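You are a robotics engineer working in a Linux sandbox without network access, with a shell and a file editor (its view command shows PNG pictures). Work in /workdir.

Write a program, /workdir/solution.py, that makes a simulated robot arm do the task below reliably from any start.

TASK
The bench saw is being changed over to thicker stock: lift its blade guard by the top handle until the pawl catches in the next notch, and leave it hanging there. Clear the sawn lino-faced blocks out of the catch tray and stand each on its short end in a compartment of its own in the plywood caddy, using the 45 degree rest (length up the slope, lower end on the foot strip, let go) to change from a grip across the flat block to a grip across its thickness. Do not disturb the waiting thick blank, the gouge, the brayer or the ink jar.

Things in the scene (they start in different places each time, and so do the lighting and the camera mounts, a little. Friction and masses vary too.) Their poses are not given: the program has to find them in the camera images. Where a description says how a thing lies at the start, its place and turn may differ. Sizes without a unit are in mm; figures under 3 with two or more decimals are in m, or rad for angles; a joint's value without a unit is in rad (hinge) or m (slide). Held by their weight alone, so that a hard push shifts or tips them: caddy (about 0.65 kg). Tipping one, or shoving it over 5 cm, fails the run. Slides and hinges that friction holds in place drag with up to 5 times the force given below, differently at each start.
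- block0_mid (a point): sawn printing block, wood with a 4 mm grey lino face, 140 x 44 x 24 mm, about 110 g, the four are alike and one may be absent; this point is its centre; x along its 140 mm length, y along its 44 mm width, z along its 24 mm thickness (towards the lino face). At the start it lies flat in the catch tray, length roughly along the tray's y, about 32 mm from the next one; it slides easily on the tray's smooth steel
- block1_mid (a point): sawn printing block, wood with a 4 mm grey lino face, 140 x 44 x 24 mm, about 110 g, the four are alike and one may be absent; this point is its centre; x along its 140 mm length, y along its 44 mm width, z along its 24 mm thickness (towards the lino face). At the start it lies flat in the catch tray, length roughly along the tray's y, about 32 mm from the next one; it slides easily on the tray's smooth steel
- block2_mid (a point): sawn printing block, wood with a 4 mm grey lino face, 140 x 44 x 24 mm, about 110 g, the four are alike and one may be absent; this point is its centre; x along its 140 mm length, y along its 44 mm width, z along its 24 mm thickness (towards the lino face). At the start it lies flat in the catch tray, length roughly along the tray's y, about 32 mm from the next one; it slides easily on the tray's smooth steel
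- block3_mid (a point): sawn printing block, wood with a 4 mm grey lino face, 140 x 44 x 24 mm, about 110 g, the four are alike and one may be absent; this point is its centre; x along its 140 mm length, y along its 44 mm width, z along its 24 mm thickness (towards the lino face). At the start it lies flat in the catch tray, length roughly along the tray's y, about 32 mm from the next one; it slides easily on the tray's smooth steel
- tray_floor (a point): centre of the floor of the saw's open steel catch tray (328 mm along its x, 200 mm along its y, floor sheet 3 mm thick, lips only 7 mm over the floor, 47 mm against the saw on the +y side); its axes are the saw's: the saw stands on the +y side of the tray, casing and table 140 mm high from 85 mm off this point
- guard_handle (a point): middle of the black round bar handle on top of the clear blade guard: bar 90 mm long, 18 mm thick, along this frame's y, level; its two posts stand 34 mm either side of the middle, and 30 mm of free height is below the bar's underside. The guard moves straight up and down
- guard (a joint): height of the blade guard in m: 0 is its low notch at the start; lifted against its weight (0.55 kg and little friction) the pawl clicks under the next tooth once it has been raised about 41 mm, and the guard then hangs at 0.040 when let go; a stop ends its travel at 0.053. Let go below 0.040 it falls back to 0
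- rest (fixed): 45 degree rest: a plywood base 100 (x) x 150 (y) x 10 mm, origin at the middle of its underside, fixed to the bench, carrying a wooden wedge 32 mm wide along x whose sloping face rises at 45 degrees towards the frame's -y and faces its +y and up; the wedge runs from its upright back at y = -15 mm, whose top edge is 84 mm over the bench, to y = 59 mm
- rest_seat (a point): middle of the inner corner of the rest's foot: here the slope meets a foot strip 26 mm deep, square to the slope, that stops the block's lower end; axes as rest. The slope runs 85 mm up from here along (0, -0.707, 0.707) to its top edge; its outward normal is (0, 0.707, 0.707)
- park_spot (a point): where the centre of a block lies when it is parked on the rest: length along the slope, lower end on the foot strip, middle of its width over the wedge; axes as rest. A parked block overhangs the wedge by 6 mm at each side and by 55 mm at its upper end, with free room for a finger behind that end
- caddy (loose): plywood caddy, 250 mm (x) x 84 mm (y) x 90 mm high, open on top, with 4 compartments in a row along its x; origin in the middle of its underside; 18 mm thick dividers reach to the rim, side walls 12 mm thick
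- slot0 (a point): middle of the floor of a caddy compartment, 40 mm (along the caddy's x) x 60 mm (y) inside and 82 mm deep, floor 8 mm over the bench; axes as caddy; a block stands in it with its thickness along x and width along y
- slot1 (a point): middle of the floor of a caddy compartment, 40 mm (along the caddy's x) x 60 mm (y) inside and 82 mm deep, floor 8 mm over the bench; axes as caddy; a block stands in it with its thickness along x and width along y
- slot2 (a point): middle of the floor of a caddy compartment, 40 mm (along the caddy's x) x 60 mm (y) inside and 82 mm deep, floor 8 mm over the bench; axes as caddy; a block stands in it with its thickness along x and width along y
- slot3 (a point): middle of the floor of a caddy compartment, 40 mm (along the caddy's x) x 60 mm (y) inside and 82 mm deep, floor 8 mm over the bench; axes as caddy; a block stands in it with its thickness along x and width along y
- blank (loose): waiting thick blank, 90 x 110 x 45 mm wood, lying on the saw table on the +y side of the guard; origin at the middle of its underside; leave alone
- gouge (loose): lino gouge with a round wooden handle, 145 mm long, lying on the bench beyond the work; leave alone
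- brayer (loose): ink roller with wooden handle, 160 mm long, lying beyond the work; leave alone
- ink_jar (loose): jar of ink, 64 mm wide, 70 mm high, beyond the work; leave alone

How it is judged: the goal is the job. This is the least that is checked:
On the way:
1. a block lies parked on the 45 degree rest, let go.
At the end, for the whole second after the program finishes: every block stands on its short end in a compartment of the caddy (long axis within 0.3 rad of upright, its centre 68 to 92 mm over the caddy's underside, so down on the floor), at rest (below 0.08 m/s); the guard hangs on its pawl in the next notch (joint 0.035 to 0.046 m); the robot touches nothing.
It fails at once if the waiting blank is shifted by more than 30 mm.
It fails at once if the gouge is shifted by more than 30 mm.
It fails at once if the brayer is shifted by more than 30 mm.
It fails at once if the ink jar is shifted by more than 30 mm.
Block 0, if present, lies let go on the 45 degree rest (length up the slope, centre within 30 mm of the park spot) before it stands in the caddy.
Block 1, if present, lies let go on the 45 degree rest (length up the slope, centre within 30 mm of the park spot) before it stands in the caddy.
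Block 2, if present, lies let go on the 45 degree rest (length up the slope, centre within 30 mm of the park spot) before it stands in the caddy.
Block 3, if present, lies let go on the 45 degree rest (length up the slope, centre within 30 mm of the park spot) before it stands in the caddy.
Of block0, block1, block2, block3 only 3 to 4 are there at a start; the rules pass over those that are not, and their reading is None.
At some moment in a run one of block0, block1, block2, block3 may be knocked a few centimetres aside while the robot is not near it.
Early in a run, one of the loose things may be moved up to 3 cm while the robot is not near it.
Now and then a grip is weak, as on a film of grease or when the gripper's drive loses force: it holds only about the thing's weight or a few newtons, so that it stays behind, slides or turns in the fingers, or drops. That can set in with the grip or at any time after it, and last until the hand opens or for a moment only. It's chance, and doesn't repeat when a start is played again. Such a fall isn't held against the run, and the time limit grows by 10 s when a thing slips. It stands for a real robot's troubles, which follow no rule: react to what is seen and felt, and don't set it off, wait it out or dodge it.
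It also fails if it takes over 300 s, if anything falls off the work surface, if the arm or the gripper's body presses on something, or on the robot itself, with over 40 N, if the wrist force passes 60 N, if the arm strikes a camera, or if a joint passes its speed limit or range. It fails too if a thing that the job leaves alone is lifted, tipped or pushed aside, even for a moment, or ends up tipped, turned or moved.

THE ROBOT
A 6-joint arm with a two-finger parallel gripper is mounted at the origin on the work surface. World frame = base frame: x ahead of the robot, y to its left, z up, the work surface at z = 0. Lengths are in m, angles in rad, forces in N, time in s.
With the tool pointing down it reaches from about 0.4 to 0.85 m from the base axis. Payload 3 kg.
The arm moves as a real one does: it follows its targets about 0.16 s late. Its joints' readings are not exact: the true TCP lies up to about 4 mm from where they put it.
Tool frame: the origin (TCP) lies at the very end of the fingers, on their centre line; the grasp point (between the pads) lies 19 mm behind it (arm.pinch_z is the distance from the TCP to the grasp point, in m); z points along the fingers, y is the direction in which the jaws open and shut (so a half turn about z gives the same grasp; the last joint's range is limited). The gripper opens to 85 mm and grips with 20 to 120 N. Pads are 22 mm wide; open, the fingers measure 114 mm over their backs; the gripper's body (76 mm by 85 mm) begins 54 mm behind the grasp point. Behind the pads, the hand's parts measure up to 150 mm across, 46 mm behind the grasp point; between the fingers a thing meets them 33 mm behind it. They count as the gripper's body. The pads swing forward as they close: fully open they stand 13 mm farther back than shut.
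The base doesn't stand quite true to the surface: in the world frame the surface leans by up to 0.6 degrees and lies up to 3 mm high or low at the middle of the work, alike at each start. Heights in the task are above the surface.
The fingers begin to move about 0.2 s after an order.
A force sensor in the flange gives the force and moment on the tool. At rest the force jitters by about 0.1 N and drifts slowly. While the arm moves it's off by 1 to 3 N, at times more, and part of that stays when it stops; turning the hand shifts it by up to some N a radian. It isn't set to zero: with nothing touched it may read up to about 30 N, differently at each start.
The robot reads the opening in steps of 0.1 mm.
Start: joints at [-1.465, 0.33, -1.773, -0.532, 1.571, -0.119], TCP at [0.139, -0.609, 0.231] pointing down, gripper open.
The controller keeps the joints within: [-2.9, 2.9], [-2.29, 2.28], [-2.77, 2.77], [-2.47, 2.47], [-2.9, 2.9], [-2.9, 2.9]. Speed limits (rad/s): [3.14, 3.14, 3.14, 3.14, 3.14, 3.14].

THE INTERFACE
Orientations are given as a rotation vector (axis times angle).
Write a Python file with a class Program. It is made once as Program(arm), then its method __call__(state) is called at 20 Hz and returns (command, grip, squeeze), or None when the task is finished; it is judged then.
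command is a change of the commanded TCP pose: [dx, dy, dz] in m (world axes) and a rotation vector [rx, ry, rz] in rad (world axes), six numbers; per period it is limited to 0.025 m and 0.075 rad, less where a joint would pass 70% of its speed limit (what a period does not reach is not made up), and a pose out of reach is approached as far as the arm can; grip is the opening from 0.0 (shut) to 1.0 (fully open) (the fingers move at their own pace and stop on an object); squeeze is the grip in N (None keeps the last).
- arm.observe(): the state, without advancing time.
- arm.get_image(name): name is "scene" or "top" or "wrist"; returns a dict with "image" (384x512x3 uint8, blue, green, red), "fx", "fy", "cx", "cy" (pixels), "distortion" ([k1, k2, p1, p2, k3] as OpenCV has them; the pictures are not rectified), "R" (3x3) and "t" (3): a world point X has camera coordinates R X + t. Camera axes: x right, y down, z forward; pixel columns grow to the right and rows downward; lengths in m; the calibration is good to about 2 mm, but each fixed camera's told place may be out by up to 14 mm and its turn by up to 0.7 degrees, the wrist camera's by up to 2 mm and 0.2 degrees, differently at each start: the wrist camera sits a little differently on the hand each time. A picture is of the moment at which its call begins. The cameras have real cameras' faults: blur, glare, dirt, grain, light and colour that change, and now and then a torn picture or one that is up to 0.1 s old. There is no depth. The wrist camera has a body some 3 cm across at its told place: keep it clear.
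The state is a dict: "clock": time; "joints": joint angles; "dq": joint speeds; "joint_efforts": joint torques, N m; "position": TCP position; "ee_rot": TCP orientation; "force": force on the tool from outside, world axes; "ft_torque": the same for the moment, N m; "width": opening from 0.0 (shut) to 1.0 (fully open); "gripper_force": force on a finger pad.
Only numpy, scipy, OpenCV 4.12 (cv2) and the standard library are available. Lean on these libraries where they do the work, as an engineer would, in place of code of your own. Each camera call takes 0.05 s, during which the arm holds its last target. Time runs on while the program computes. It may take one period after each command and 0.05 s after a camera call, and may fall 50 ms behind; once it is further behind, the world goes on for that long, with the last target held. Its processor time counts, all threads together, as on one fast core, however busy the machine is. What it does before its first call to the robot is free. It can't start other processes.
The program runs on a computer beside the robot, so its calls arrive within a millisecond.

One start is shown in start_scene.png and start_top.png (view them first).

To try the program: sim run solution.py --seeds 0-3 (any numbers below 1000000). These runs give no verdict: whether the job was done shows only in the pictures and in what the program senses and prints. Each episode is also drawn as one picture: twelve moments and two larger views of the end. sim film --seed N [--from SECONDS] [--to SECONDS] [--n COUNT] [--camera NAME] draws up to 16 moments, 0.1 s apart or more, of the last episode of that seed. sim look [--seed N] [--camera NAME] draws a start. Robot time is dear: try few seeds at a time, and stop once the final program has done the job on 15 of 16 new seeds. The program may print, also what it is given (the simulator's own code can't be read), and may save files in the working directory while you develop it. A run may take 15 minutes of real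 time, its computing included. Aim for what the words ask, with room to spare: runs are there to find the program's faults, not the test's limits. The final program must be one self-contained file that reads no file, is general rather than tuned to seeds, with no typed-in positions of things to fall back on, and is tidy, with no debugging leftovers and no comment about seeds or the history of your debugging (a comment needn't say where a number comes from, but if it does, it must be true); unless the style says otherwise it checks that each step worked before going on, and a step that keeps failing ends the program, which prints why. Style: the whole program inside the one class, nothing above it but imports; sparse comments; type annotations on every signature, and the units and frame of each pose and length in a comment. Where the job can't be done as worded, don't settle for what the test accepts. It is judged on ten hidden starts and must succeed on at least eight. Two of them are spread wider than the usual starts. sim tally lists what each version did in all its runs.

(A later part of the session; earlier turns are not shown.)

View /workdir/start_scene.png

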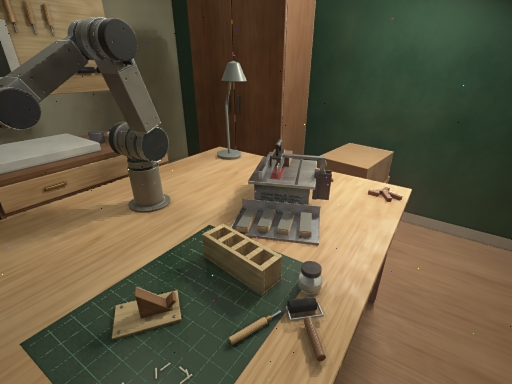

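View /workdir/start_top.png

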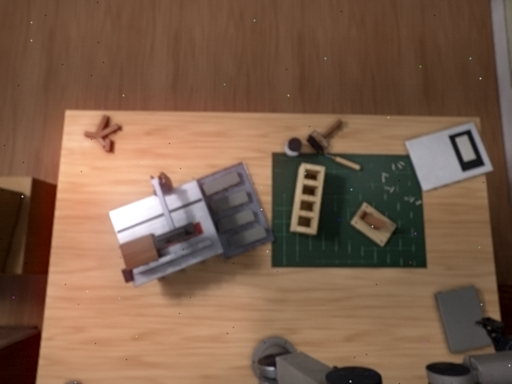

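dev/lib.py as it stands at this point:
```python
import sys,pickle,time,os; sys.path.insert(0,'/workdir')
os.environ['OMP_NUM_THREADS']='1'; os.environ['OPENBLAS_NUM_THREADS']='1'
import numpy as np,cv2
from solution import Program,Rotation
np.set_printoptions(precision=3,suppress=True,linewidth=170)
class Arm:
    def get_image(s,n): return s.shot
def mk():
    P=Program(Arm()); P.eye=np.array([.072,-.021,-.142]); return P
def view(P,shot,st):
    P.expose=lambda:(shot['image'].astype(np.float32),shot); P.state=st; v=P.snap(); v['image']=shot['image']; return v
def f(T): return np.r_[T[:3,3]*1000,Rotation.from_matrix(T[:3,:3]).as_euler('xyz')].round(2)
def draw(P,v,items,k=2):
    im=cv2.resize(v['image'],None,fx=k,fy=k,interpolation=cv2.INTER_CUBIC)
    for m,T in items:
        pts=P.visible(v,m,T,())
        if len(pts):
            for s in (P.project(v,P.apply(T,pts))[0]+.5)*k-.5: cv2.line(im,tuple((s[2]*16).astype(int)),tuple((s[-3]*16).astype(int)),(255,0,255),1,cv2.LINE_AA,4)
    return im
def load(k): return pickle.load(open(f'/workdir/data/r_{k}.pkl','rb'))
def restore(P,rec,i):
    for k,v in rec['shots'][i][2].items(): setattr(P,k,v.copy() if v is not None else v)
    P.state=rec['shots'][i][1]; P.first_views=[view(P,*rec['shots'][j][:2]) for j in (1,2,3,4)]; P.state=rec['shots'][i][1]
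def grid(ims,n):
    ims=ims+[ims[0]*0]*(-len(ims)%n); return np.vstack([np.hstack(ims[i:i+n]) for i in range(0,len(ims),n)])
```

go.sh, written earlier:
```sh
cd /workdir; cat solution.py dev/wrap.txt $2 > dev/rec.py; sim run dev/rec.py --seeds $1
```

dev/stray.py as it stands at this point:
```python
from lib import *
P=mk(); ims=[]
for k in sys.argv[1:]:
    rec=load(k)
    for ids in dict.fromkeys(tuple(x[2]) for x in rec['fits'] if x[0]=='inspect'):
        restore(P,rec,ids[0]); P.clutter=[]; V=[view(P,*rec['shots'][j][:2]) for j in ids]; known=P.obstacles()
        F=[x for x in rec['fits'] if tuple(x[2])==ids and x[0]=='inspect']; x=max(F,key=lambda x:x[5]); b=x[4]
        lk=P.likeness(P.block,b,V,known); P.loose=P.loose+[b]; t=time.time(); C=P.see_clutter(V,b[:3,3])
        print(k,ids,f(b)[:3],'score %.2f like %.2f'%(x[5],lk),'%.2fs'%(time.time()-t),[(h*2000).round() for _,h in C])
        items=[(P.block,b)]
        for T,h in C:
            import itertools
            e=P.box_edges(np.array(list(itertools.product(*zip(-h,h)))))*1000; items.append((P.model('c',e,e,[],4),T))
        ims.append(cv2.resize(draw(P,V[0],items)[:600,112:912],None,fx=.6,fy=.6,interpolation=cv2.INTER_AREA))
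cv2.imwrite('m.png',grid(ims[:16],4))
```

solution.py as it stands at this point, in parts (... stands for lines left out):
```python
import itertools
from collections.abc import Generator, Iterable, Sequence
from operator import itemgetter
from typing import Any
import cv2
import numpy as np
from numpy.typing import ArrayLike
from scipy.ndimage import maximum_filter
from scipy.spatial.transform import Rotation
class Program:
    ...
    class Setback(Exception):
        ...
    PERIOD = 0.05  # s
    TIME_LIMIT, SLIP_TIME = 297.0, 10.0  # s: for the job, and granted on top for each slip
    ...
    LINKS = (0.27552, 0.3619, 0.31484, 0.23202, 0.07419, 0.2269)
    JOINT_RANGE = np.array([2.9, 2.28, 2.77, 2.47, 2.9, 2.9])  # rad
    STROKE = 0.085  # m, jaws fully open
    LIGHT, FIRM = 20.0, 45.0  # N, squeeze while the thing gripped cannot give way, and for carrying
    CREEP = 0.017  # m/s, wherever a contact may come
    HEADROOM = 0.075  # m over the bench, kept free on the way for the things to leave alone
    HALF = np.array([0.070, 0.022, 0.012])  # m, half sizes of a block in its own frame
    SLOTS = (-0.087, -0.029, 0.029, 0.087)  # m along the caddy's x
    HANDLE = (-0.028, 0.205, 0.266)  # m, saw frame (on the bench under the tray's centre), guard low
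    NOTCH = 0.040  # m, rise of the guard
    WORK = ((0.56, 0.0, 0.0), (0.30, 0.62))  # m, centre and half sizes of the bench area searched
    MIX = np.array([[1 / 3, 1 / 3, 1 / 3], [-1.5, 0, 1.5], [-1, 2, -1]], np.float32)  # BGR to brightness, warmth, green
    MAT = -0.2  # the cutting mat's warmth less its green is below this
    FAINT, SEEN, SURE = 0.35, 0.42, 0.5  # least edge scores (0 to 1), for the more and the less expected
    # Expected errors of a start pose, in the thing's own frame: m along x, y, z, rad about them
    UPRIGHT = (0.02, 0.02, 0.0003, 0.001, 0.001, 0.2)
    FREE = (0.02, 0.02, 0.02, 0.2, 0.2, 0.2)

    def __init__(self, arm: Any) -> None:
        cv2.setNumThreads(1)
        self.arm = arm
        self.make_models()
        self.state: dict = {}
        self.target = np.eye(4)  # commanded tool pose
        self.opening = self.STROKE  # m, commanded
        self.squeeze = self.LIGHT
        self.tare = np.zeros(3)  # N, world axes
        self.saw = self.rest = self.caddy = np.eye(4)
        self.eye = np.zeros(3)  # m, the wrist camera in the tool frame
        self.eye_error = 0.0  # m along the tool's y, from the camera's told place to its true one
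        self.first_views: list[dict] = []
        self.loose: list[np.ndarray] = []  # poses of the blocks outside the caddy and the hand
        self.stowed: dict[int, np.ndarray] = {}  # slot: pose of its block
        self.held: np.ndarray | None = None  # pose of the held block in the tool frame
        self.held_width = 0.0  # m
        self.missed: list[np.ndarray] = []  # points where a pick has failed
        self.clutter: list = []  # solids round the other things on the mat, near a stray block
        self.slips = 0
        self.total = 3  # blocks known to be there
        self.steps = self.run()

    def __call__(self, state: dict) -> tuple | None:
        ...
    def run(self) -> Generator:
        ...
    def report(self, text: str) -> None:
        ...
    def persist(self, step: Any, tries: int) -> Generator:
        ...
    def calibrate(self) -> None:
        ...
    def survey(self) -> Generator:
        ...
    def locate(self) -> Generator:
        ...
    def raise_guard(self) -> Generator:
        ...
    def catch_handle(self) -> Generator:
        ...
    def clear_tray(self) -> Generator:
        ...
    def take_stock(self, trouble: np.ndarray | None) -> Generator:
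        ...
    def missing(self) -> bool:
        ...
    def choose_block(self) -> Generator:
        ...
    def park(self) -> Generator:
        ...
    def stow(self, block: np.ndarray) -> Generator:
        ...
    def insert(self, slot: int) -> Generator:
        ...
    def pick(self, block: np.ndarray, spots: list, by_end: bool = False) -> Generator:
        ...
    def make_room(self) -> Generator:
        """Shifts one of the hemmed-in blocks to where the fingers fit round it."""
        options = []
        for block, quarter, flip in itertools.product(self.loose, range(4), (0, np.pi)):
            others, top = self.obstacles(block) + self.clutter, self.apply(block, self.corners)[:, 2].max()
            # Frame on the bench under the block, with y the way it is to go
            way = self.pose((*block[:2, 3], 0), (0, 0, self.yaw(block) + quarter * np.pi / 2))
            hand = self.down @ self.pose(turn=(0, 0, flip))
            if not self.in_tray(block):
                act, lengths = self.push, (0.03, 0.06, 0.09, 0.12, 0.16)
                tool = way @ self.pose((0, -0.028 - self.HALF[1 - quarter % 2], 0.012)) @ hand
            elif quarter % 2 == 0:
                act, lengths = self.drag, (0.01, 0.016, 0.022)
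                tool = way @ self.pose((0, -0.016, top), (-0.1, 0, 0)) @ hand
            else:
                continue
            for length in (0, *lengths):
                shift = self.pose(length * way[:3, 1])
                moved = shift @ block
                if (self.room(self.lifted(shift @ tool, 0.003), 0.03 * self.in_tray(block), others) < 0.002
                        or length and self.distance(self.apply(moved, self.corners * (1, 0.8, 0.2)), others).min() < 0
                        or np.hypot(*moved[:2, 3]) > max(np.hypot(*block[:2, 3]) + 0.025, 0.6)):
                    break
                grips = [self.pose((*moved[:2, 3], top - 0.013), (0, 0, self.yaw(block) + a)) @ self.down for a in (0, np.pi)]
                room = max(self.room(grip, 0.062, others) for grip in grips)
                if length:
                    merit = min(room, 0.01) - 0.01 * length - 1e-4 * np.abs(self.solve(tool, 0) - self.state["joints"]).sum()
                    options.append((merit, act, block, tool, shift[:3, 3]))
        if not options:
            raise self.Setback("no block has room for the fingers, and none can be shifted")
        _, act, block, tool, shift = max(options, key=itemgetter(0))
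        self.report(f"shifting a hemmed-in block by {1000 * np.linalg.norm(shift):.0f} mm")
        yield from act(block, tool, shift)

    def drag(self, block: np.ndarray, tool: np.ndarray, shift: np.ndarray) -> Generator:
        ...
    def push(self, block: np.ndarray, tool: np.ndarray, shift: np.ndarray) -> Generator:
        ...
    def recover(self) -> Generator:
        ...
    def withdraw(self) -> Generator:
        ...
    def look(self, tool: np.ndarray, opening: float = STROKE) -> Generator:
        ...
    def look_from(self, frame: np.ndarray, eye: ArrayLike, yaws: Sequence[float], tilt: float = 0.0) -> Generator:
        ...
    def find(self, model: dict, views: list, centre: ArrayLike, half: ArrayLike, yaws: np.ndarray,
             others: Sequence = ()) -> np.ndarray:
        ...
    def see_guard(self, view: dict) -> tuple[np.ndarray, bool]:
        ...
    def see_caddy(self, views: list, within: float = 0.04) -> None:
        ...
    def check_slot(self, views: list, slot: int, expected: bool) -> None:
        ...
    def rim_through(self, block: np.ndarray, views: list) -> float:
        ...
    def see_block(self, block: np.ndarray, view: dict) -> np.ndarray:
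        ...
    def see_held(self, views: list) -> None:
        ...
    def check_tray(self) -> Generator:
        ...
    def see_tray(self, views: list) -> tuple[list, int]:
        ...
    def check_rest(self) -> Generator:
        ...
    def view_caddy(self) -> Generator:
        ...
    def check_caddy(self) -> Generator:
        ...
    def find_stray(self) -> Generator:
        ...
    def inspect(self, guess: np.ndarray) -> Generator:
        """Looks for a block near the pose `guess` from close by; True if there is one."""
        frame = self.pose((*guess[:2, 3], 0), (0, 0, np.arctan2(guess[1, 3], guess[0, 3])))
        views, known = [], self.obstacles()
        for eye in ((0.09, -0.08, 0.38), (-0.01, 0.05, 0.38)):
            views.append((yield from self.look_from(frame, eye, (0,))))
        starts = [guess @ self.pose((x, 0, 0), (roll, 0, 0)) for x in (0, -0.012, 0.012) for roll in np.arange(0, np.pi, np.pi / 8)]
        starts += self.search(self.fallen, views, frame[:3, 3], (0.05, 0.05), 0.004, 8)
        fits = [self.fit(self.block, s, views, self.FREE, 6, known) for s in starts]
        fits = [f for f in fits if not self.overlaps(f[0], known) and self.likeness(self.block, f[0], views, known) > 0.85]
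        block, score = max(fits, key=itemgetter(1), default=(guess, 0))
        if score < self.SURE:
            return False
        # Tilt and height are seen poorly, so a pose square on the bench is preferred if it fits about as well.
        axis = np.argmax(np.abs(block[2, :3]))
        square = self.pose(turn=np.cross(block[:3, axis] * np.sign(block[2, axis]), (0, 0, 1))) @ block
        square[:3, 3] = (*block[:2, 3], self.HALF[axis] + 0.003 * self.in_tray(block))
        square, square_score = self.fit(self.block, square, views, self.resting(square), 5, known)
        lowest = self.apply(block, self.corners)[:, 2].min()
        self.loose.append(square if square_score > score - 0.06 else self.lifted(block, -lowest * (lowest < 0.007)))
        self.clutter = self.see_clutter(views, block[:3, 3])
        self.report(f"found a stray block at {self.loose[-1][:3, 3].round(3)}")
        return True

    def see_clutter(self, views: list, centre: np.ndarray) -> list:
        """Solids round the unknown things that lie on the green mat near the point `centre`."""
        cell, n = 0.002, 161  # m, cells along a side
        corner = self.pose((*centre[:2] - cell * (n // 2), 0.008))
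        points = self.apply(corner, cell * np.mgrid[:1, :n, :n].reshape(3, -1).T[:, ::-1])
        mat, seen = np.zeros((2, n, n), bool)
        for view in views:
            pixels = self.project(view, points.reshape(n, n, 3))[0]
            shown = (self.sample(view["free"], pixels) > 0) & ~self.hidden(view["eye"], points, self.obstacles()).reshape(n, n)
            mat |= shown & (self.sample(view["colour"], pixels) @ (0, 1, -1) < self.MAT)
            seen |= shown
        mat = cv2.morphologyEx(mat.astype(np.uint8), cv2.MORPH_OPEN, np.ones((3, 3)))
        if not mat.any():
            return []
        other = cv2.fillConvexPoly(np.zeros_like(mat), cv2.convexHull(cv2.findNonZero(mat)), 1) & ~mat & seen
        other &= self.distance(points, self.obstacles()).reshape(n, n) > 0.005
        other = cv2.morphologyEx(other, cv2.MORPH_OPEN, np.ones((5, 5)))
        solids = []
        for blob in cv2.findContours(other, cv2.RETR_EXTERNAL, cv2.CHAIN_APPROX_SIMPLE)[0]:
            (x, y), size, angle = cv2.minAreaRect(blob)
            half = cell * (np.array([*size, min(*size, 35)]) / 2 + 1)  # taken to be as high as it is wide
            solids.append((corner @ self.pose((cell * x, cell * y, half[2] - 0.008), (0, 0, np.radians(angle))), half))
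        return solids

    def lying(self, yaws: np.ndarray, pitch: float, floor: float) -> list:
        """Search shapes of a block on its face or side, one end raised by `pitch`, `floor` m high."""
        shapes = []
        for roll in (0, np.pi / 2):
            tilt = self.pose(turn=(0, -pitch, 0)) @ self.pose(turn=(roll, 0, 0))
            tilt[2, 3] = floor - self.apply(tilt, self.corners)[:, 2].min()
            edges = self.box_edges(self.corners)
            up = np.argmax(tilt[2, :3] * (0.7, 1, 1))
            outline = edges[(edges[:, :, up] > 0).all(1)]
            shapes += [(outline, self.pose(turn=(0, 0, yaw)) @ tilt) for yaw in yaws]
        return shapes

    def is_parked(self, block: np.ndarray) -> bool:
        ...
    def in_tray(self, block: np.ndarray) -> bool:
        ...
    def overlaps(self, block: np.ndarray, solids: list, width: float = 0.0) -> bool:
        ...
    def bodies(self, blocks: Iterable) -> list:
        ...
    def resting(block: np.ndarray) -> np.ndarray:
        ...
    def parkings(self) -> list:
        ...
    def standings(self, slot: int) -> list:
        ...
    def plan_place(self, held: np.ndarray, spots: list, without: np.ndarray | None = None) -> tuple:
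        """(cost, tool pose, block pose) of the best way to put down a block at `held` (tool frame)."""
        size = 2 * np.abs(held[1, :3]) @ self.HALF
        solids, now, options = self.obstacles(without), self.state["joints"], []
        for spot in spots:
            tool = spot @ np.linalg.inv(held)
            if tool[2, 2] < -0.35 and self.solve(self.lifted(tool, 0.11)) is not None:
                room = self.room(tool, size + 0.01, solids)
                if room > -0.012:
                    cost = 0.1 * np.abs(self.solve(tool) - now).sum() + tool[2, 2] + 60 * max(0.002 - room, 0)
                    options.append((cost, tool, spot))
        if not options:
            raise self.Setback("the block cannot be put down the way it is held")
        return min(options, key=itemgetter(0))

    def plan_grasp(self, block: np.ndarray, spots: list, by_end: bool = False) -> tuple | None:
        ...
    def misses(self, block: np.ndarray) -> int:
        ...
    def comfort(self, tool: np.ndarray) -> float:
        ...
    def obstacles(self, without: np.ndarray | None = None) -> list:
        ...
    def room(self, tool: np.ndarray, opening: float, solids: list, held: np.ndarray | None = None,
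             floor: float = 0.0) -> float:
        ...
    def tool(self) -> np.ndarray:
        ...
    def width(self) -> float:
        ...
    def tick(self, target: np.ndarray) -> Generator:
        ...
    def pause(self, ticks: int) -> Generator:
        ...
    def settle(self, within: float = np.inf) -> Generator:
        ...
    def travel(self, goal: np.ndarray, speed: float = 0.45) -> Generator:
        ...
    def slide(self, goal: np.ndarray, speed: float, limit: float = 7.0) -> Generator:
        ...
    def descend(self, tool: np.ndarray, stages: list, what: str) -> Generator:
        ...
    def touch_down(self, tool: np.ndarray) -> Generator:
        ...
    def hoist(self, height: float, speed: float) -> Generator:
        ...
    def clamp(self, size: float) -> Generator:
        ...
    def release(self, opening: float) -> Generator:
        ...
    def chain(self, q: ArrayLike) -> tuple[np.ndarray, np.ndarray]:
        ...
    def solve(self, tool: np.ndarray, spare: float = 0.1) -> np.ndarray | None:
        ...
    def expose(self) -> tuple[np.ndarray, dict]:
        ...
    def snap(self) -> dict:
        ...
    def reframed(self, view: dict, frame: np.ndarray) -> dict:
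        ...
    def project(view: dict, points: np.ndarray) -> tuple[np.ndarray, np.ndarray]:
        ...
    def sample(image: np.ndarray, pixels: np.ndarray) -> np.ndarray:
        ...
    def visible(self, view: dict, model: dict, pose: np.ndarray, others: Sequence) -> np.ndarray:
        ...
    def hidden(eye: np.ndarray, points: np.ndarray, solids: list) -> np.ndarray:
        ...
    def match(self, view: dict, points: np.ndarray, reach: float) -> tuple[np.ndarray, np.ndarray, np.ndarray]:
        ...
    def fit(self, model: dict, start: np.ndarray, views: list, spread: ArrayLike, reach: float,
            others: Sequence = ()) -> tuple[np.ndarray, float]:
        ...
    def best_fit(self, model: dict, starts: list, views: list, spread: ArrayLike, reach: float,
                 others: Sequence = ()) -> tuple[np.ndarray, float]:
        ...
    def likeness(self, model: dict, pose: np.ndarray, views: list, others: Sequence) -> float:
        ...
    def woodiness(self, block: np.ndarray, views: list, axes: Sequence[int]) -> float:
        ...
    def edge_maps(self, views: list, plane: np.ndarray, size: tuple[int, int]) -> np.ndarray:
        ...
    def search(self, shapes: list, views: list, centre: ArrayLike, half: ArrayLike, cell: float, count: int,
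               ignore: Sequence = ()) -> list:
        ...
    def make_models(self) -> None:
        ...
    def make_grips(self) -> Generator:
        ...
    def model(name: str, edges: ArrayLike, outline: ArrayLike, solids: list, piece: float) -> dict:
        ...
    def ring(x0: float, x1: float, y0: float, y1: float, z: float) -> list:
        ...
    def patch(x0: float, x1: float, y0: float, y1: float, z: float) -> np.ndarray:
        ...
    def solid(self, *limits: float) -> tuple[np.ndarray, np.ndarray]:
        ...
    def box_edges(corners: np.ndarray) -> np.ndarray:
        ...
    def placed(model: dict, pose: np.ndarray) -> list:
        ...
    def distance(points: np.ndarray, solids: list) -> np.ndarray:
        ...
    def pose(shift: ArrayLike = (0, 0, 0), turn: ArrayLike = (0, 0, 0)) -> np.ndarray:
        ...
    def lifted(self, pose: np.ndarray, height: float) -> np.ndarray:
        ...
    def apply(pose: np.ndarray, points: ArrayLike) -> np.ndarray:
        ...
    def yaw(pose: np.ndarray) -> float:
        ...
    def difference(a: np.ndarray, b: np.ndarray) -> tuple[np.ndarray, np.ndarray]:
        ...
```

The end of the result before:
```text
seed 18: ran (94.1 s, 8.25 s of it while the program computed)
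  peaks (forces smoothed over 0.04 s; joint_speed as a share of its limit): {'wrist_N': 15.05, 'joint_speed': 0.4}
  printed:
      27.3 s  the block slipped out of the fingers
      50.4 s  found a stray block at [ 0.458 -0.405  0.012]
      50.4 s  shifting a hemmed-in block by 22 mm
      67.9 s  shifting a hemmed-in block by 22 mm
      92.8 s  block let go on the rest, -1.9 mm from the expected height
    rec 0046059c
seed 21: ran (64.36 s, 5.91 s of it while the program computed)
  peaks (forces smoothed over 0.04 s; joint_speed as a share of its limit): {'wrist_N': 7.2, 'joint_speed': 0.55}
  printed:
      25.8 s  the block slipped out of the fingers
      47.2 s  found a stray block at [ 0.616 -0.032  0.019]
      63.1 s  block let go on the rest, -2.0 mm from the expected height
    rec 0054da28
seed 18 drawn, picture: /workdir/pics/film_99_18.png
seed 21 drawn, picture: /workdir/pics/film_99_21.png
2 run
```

```bash
cd /workdir && sim film --seed 18 --from 48 --to 86 --n 16 --camera wrist
```

View /workdir/pics/part_5_18.png

```text
picture: /workdir/pics/part_5_18.png
```

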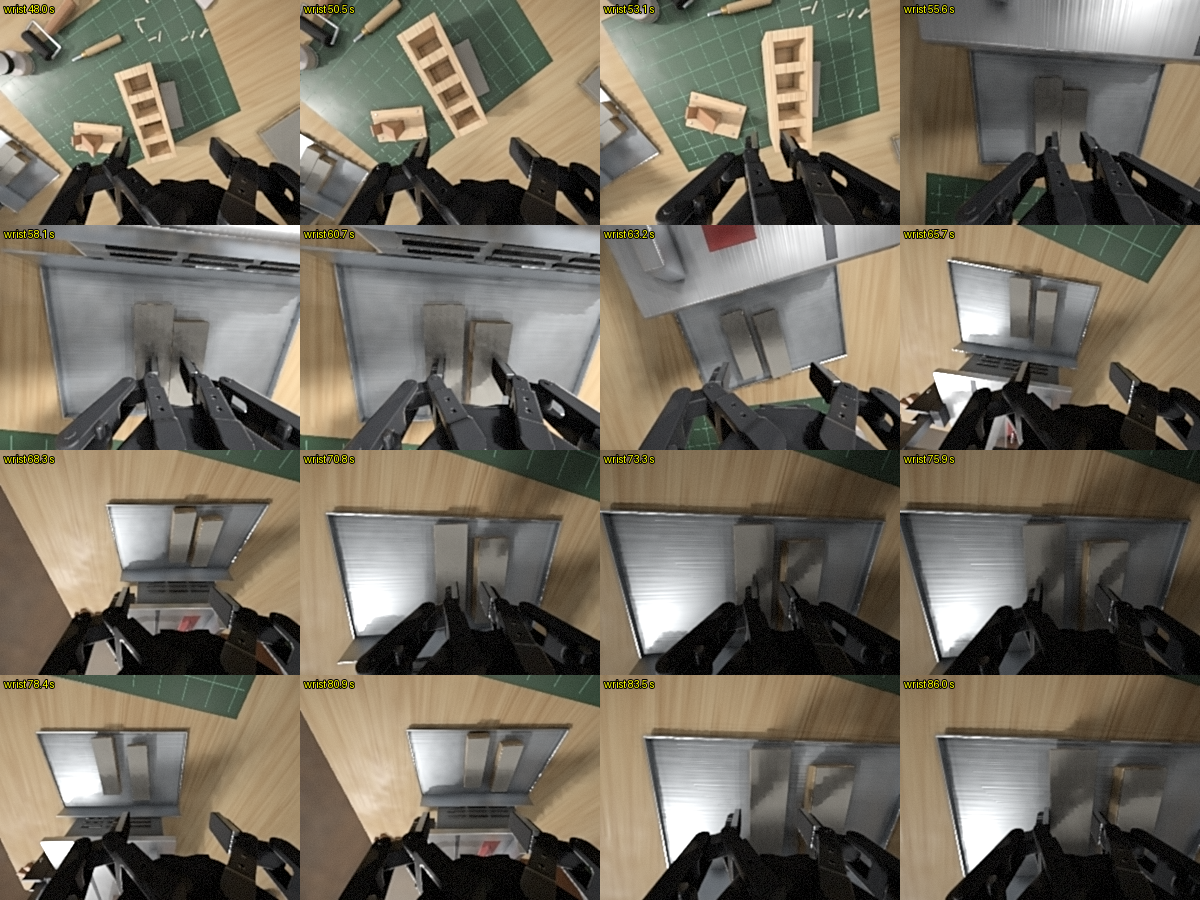

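```bash
cd /workdir && cat > dev/t24.py <<'E'
from lib import *
P=mk(); rec=load('0046059c'); i=len(rec['shots'])-2; restore(P,rec,i); P.held=None
b=[x for x in P.loose if not P.in_tray(x)][0]; print(f(np.linalg.inv(P.caddy)@b))
P.push=lambda b,t,s: (print('push',f(np.linalg.inv(P.caddy)@t),s),[])[1]
for y in (0,.004,.01,.02):
  for x in (0,.05,-.06):
    P.loose=[P.caddy@P.pose((x,-.064-y,.012))]
    try: print(x,y,'grasp',P.plan_grasp(P.loose[0],P.parkings()) is not None,end=' '); list(P.make_room())
    except P.Setback as e: print(e)
E
python3 dev/t24.py
```

```text
[ -7.76 -68.94  11.05  -0.    -0.     3.11]
0 0 grasp False no block has room for the fingers, and none can be shifted
0.05 0 grasp False no block has room for the fingers, and none can be shifted
-0.06 0 grasp False no block has room for the fingers, and none can be shifted
0 0.004 grasp False no block has room for the fingers, and none can be shifted
0.05 0.004 grasp False no block has room for the fingers, and none can be shifted
-0.06 0.004 grasp False no block has room for the fingers, and none can be shifted
0 0.01 grasp False   82.0 s  shifting a hemmed-in block by 160 mm
push [ 98.   -74.    10.85   3.14   0.    -1.57] [-0.156  0.035  0.   ]
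0.05 0.01 grasp False   82.0 s  shifting a hemmed-in block by 160 mm
push [148.   -74.    10.84   3.14   0.    -1.57] [-0.156  0.035  0.   ]
-0.06 0.01 grasp False   82.0 s  shifting a hemmed-in block by 120 mm
push [ 38.   -74.    10.86   3.14   0.    -1.57] [-0.117  0.026  0.   ]
0 0.02 grasp False   82.0 s  shifting a hemmed-in block by 160 mm
push [ 98.   -84.    10.85   3.14   0.    -1.57] [-0.156  0.035  0.   ]
0.05 0.02 grasp False   82.0 s  shifting a hemmed-in block by 30 mm
push [148.   -84.    10.84   3.14   0.    -1.57] [-0.029  0.007  0.   ]
-0.06 0.02 grasp False   82.0 s  shifting a hemmed-in block by 120 mm
push [ 38.   -84.    10.86   3.14   0.    -1.57] [-0.117  0.026  0.   ]
```

```bash
cd /workdir && python3 - <<'E'
s=open('solution.py').read()
s=s.replace("for block, quarter, flip in itertools.product(self.loose, range(4), (0, np.pi)):","for block, quarter, flip, lean in itertools.product(self.loose, range(4), (0, np.pi), (0, -0.35, 0.35)):")
s=s.replace("-0.028 - self.HALF[1 - quarter % 2], 0.012)) @ hand\n            elif quarter % 2 == 0:","-0.028 - self.HALF[1 - quarter % 2], 0.012), (0, lean, 0)) @ hand\n            elif quarter % 2 == 0 and lean == 0:")
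open('solution.py','w').write(s)
t=open('dev/wall.txt').read()
t=t.replace("            s.did = 1\n","            s.did = 1; s.loose = []; s.total = 1; s.check_tray = lambda: s.pause(1)\n")
open('dev/wall.txt','w').write(t)
E
python3 dev/t24.py | head -12; bash dev/go.sh 18,24 dev/wall.txt
```

```text
[ -7.76 -68.94  11.05  -0.    -0.     3.11]
0 0 grasp False   82.0 s  shifting a hemmed-in block by 160 mm
push [ 98.   -64.    10.85   3.14   0.35  -1.57] [-0.156  0.035  0.   ]
0.05 0 grasp False   82.0 s  shifting a hemmed-in block by 160 mm
push [148.   -64.    10.84   3.14   0.35  -1.57] [-0.156  0.035  0.   ]
-0.06 0 grasp False   82.0 s  shifting a hemmed-in block by 120 mm
push [ 38.   -64.    10.86   3.14   0.35  -1.57] [-0.117  0.026  0.   ]
0 0.004 grasp False   82.0 s  shifting a hemmed-in block by 160 mm
push [ 98.   -68.    10.85   3.14   0.35  -1.57] [-0.156  0.035  0.   ]
0.05 0.004 grasp False   82.0 s  shifting a hemmed-in block by 160 mm
push [148.   -68.    10.84   3.14   0.35  -1.57] [-0.156  0.035  0.   ]
-0.06 0.004 grasp False   82.0 s  shifting a hemmed-in block by 120 mm
seed 18: ran (67.31 s, 6.41 s of it while the program computed)
  peaks (forces smoothed over 0.04 s; joint_speed as a share of its limit): {'wrist_N': 2.18, 'joint_speed': 0.4}
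  printed:
      27.3 s  the block slipped out of the fingers
      46.3 s  found a stray block at [ 0.46  -0.405  0.012]
      46.3 s  no block has room for the fingers, and none can be shifted
      51.9 s  no block has room for the fingers, and none can be shifted
      56.1 s  no block has room for the fingers, and none can be shifted
      60.2 s  no block has room for the fingers, and none can be shifted
      64.5 s  no block has room for the fingers, and none can be shifted
      65.8 s  giving up: 6 setbacks in a row, the last being: no block has room for the fingers, and none can be shifted
    rec 0046059c
seed 24: ran (66.41 s, 5.21 s of it while the program computed)
  peaks (forces smoothed over 0.04 s; joint_speed as a share of its limit): {'wrist_N': 8.23, 'joint_speed': 0.44}
  printed:
      26.9 s  the block slipped out of the fingers
      45.3 s  found a stray block at [ 0.516 -0.397  0.011]
      45.3 s  no block has room for the fingers, and none can be shifted
      51.0 s  no block has room for the fingers, and none can be shifted
      55.2 s  no block has room for the fingers, and none can be shifted
      59.5 s  no block has room for the fingers, and none can be shifted
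      63.6 s  no block has room for the fingers, and none can be shifted
      64.9 s  giving up: 6 setbacks in a row, the last being: no block has room for the fingers, and none can be shifted
    rec 0013faff
seed 18 drawn, picture: /workdir/pics/film_101_18.png
seed 24 drawn, picture: /workdir/pics/film_101_24.png
2 run
```

```bash
cd /workdir && python3 dev/stray.py 0046059c 0013faff; python3 - <<'E'
import sys; sys.path.insert(0,'dev')
from lib import *
for k in ('0046059c','0013faff'):
    rec=load(k); c=rec['shots'][-1][2]; print([f(np.linalg.inv(c['caddy'])@b) for b in c['loose']])
E
```

View /workdir/m.png

```text
0046059c (16, 17) [ 459.49 -404.91   12.49] score 0.66 like 1.00 1.11s [array([20., 28., 20.]), array([22., 20., 20.]), array([40., 18., 18.]), array([32., 22., 22.]), array([22., 16., 16.]), array([12., 12., 12.])]
0013faff (16, 17) [ 515.32 -396.61   10.26] score 0.75 like 1.00 0.22s [array([36., 32., 32.])]
[array([ -5.91, -68.45,  10.96,  -0.  ,   0.  ,   3.11])]
[array([ -2.77, -70.45,  11.02,  -0.  ,   0.  ,   3.11])]
```

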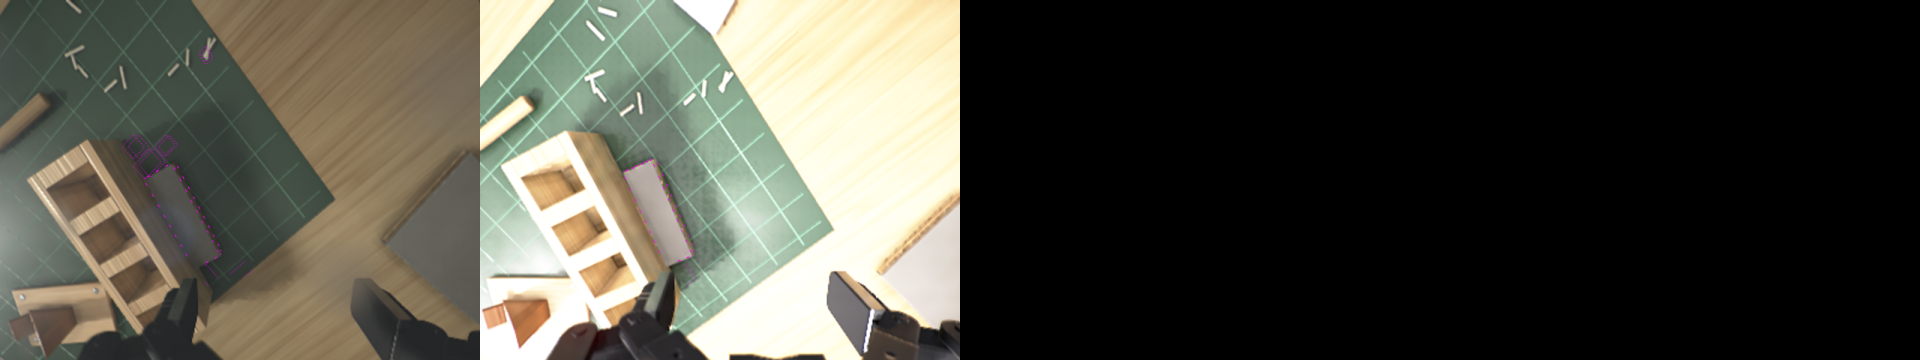

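```bash
cd /workdir && cat > dev/t25.py <<'E'
from lib import *
P=mk(); ims=[]
for k in ('0046059c','0013faff','0019bd35','004a0fee','0086b402','0009b5f8'):
    rec=load(k)
    for ids in list(dict.fromkeys(tuple(x[2]) for x in rec['fits'] if x[0]=='inspect'))[:2]:
        v=view(P,*rec['shots'][ids[0]][:2]); c=cv2.blur(v['colour']@np.array([0,1,-1],np.float32),(3,3))
        im=v['image'].copy()//2
        im[c<-.2]=(0,90,0); im[(c>=-.2)&(c<-.1)]=(0,200,0); im[(c>=-.1)&(c<0)]=(0,220,220); im[(c>=0)&(c<.1)]=(0,120,255)
        ims.append(im[:300])
cv2.imwrite('m.png',grid(ims[:12],3))
E
python3 dev/t25.py
```

View /workdir/m.png

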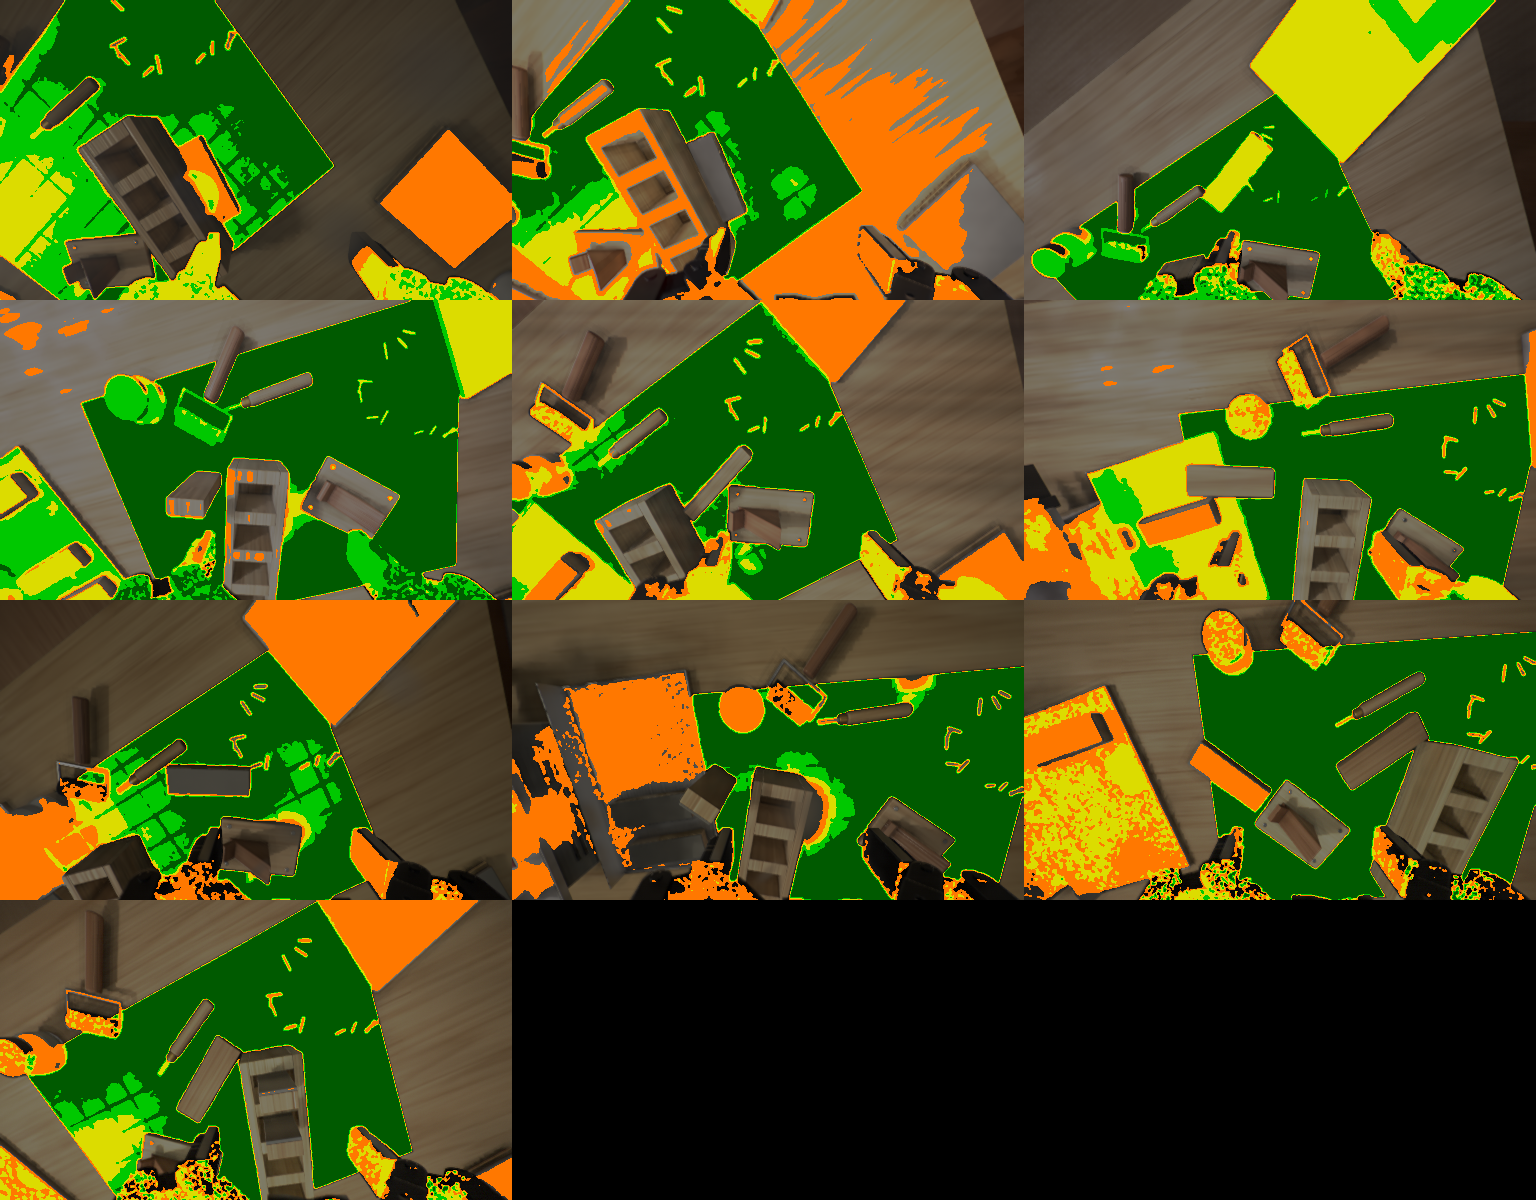

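```bash
cd /workdir && python3 - <<'E'
s=open('solution.py').read()
old=s[s.index("        mat, seen = np.zeros((2, n, n), bool)"):s.index("    def lying(")]
new='''        known, colour, tint = self.obstacles(), np.zeros((n, n, 3)), np.full((n, n), np.inf)
        for view in views:  # each cell takes the greenest colour that a view shows there
            pixels = self.project(view, points.reshape(n, n, 3))[0]
            shown = (self.sample(view["free"], pixels) > 0) & ~self.hidden(view["eye"], points, known).reshape(n, n)
            here = self.sample(view["colour"], pixels)
            greener = shown & (here @ (0, 1, -1) < tint)
            colour[greener], tint[greener] = here[greener], here[greener] @ (0, 1, -1)
        mat = cv2.morphologyEx((tint < self.MAT).astype(np.uint8), cv2.MORPH_OPEN, np.ones((3, 3)))
        if not mat.any():
            return []
        other = cv2.fillConvexPoly(np.zeros_like(mat), cv2.convexHull(cv2.findNonZero(mat)), 1) & ~mat
        other &= np.isfinite(tint) & (self.distance(points, known).reshape(n, n) > 0.005)
        count, labels = cv2.connectedComponents(cv2.morphologyEx(other, cv2.MORPH_OPEN, np.ones((5, 5))))
        solids = []
        for label in range(1, count):
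            blob = (labels == label).astype(np.uint8)
            around = cv2.dilate(blob, np.ones((7, 7))) & mat
            inside = cv2.dilate(around, np.ones((9, 9))) & blob
            # Haze and shadow fade into the mat; things stand out from it.
            if around.any() and np.linalg.norm(np.median(colour[inside > 0], 0) - np.median(colour[around > 0], 0)) > 0.2:
                (x, y), size, angle = cv2.minAreaRect(cv2.findNonZero(blob))
                half = cell * (np.array([*size, min(*size, 35)]) / 2 + 1)  # taken to be as high as it is wide
                solids.append((corner @ self.pose((cell * x, cell * y, half[2] - 0.008), (0, 0, np.radians(angle))), half))
        return solids

'''
s=s.replace(old,new).replace("MAT = -0.2 ","MAT = -0.25 ")
open('solution.py','w').write(s)
t=open('dev/stray.py').read().replace("fx=.6,fy=.6","fx=.8,fy=.8").replace("grid(ims[:16],4)","grid(ims[:12],3)")
open('dev/stray.py','w').write(t)
E
python3 dev/stray.py 0046059c 0013faff 0019bd35 004a0fee 0086b402 0009b5f8 | sed 's/array//g'
```

View /workdir/m.png

```text
0046059c (16, 17) [ 459.49 -404.91   12.49] score 0.66 like 1.00 1.23s [([12., 16., 12.])]
0013faff (16, 17) [ 515.32 -396.61   10.26] score 0.75 like 1.00 0.31s []
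0019bd35 (22, 23) [ 710.1  -425.26   13.48] score 0.69 like 1.00 0.39s [([23., 95., 23.])]
0019bd35 (36, 37) [ 616.42 -154.92   73.87] score 0.69 like 1.00 0.28s [([ 44., 127.,  44.]), ([23., 77., 23.]), ([31., 73., 31.]), ([93., 33., 33.]), ([72., 56., 56.])]
004a0fee (22, 23) [ 603.67 -354.69   24.54] score 0.72 like 1.00 0.29s [([16., 26., 16.])]
004a0fee (37, 38) [670.69 -64.88  24.73] score 0.67 like 1.00 0.25s [([34., 14., 14.]), ([12., 12., 12.]), ([84., 54., 54.])]
004a0fee (48, 49) [669.76 -66.03  23.51] score 0.69 like 1.00 0.23s [([80., 56., 56.])]
0086b402 (22, 23) [ 662.   -365.65   13.46] score 0.74 like 1.00 0.24s [([156.,  30.,  30.])]
0086b402 (35, 36) [649.04 -43.55  70.39] score 0.65 like 1.00 0.39s [([74., 58., 58.]), ([148.,  62.,  62.]), ([53., 30., 30.])]
0009b5f8 (36, 37) [601.64 -29.85  10.15] score 0.78 like 1.00 0.25s [([44., 14., 14.])]
0009b5f8 (60, 61) [ 628.06 -286.42   12.92] score 0.73 like 1.00 0.22s [([ 25., 127.,  25.]), ([60., 30., 30.])]
```

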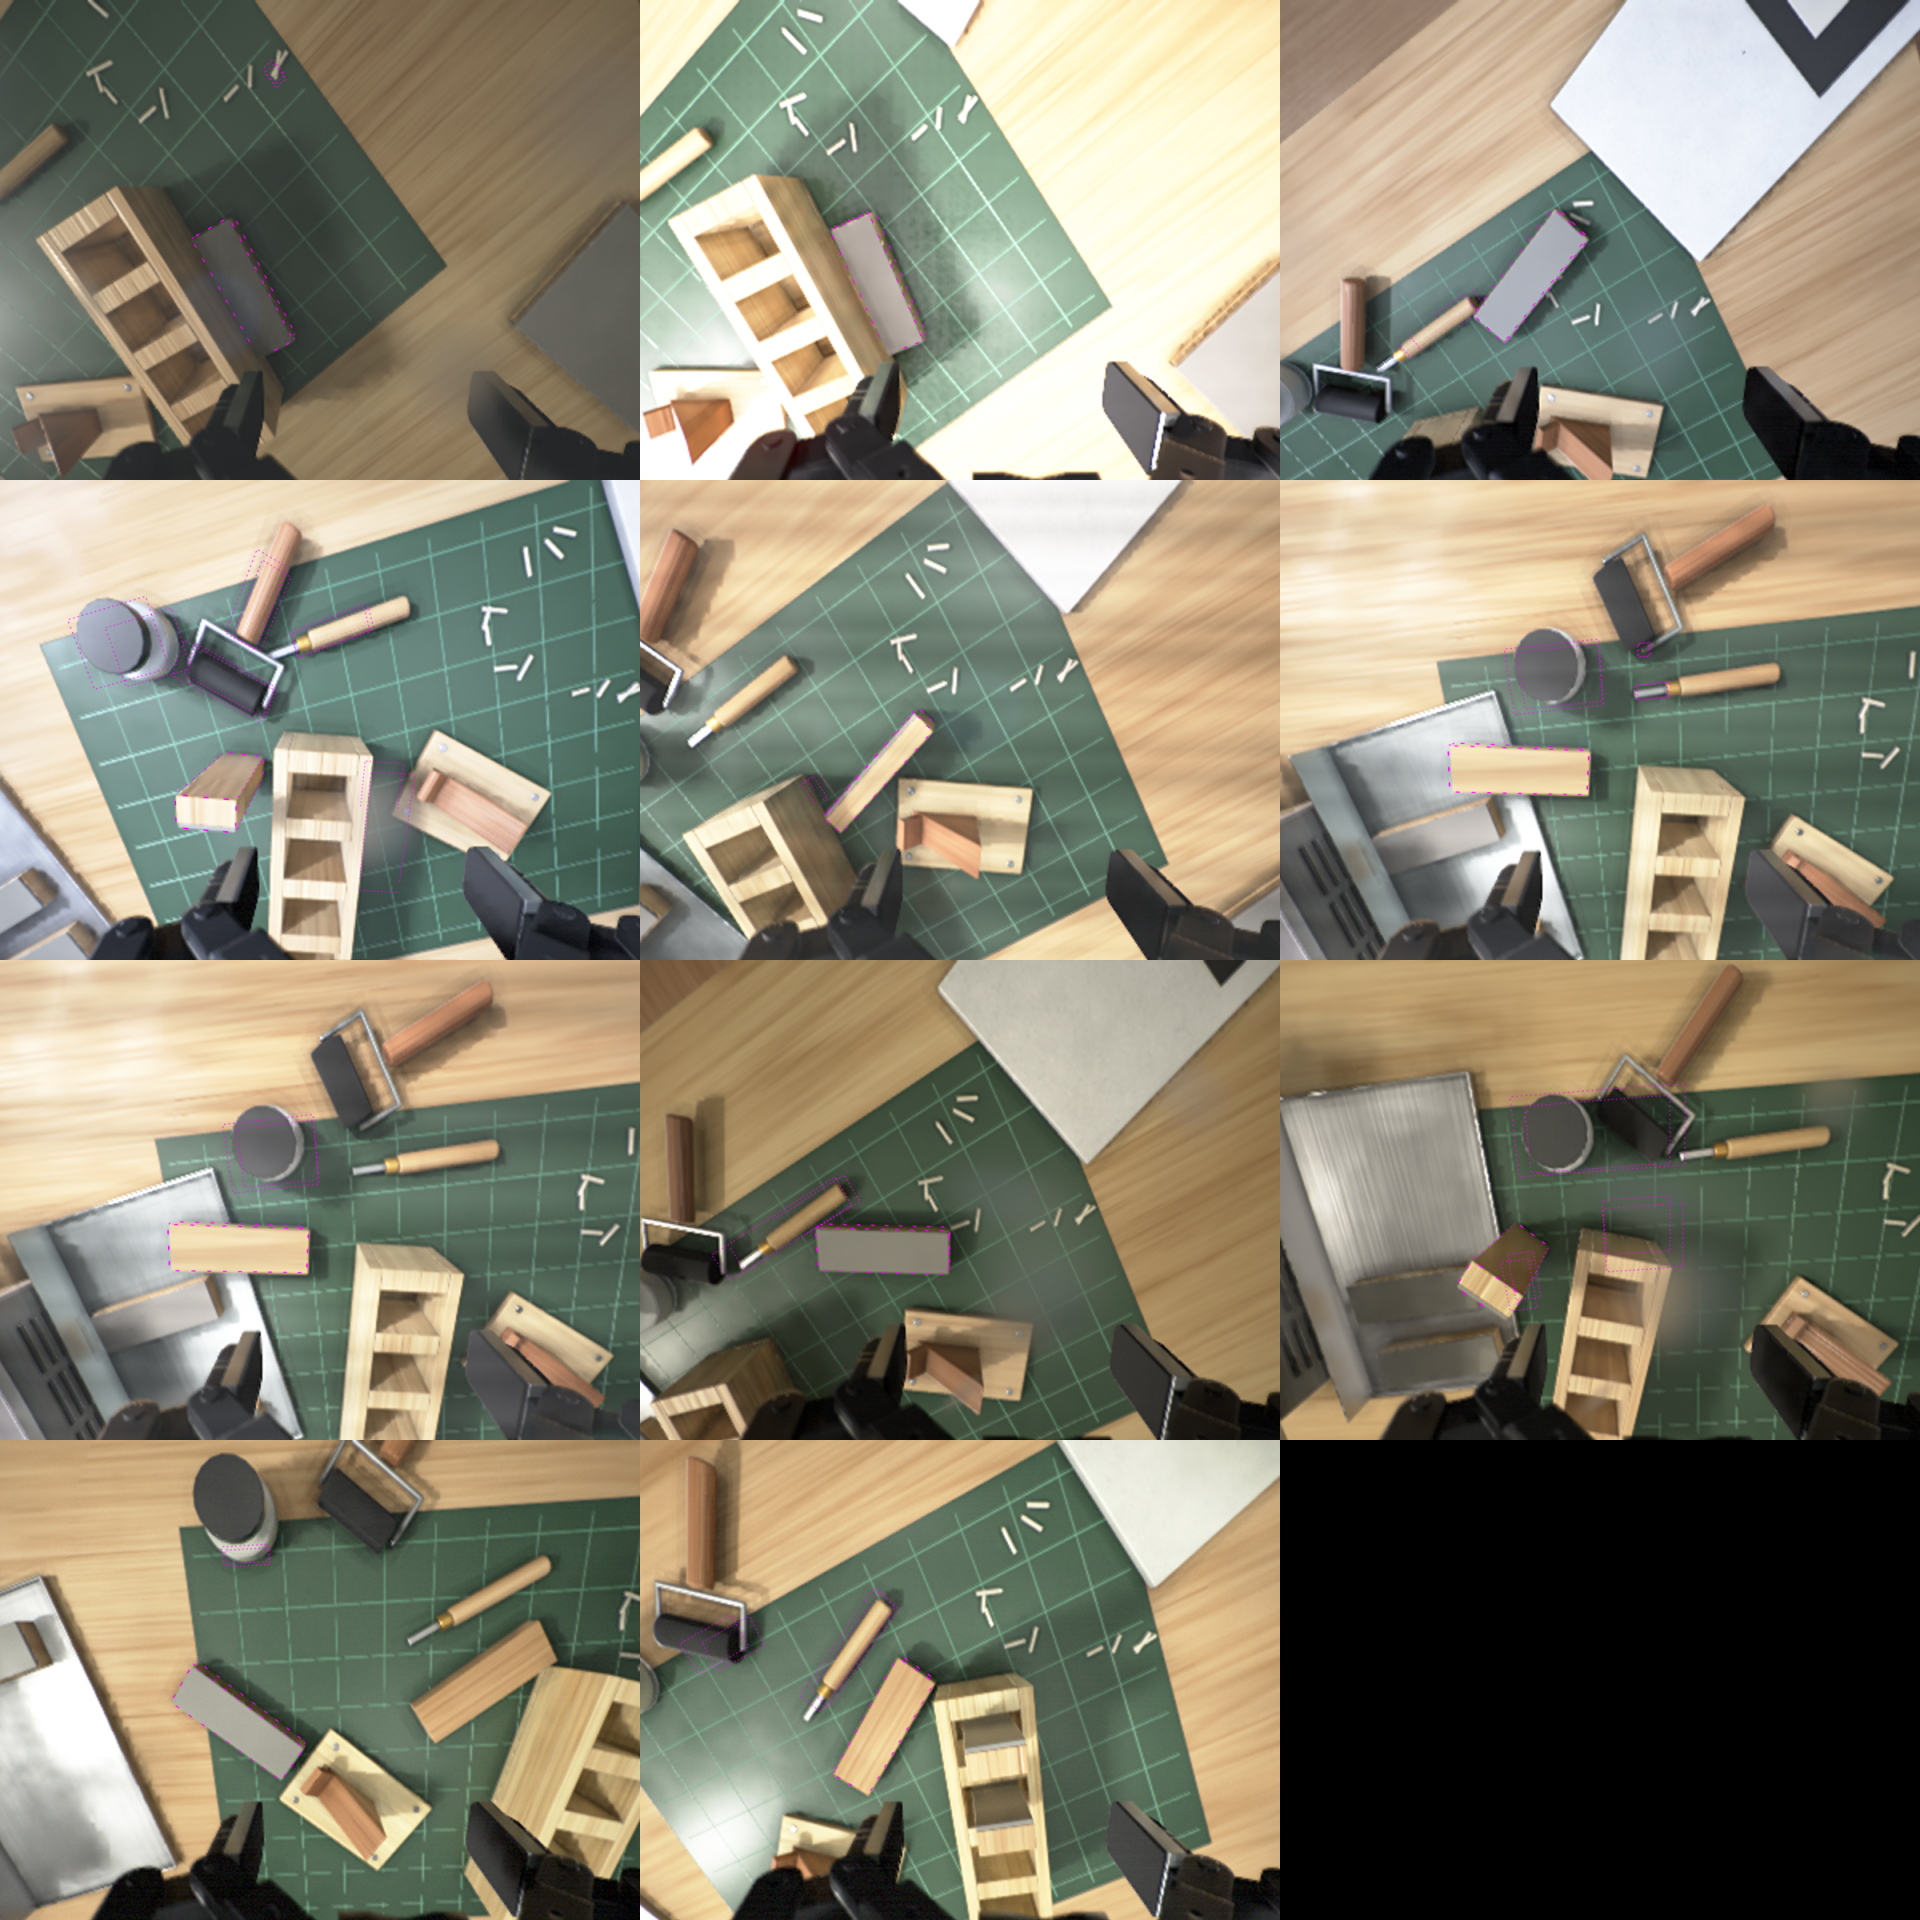

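```bash
cd /workdir && python3 - <<'E'
s=open('solution.py').read()
s=s.replace('''        if not options:
            raise self.Setback("no block has room for the fingers, and none''','''        if not options:
            self.loose, self.clutter = [], []  # to be looked at afresh
            raise self.Setback("no block has room for the fingers, and none''')
s=s.replace('''        for eye in ((0.09, -0.08, 0.38), (-0.01, 0.05, 0.38)):
''','''        side = next(self.sides)
        for eye in ((0.09, -0.08 * side, 0.38), (-0.01, 0.05 * side, 0.38)):
''')
s=s.replace("        self.slips = 0\n","        self.sides = itertools.cycle((1, -1))  # a stray is looked at from the other side the next time\n        self.slips = 0\n")
open('solution.py','w').write(s)
E
bash dev/go.sh 18,24 dev/wall.txt
```

```text
seed 18: ran (73.17 s, 5.22 s of it while the program computed)
  peaks (forces smoothed over 0.04 s; joint_speed as a share of its limit): {'wrist_N': 32.11, 'joint_speed': 0.4}
  printed:
      27.2 s  the block slipped out of the fingers
      44.5 s  found a stray block at [0.581 0.165 0.012]
      49.8 s  unexpected contact at the block
      54.7 s  unexpected contact at the block
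      59.6 s  unexpected contact at the block
      64.6 s  unexpected contact at the block
      69.6 s  unexpected contact at the block
      71.7 s  giving up: 6 setbacks in a row, the last being: unexpected contact at the block
    rec 0046059c
seed 24: ran (61.03 s, 5.53 s of it while the program computed)
  peaks (forces smoothed over 0.04 s; joint_speed as a share of its limit): {'wrist_N': 11.76, 'joint_speed': 0.44}
  printed:
      27.4 s  the block slipped out of the fingers
      44.7 s  found a stray block at [0.506 0.129 0.015]
      59.7 s  block let go on the rest, -3.7 mm from the expected height
    rec 0013faff
seed 18 drawn, picture: /workdir/pics/film_103_18.png
seed 24 drawn, picture: /workdir/pics/film_103_24.png
2 run
```

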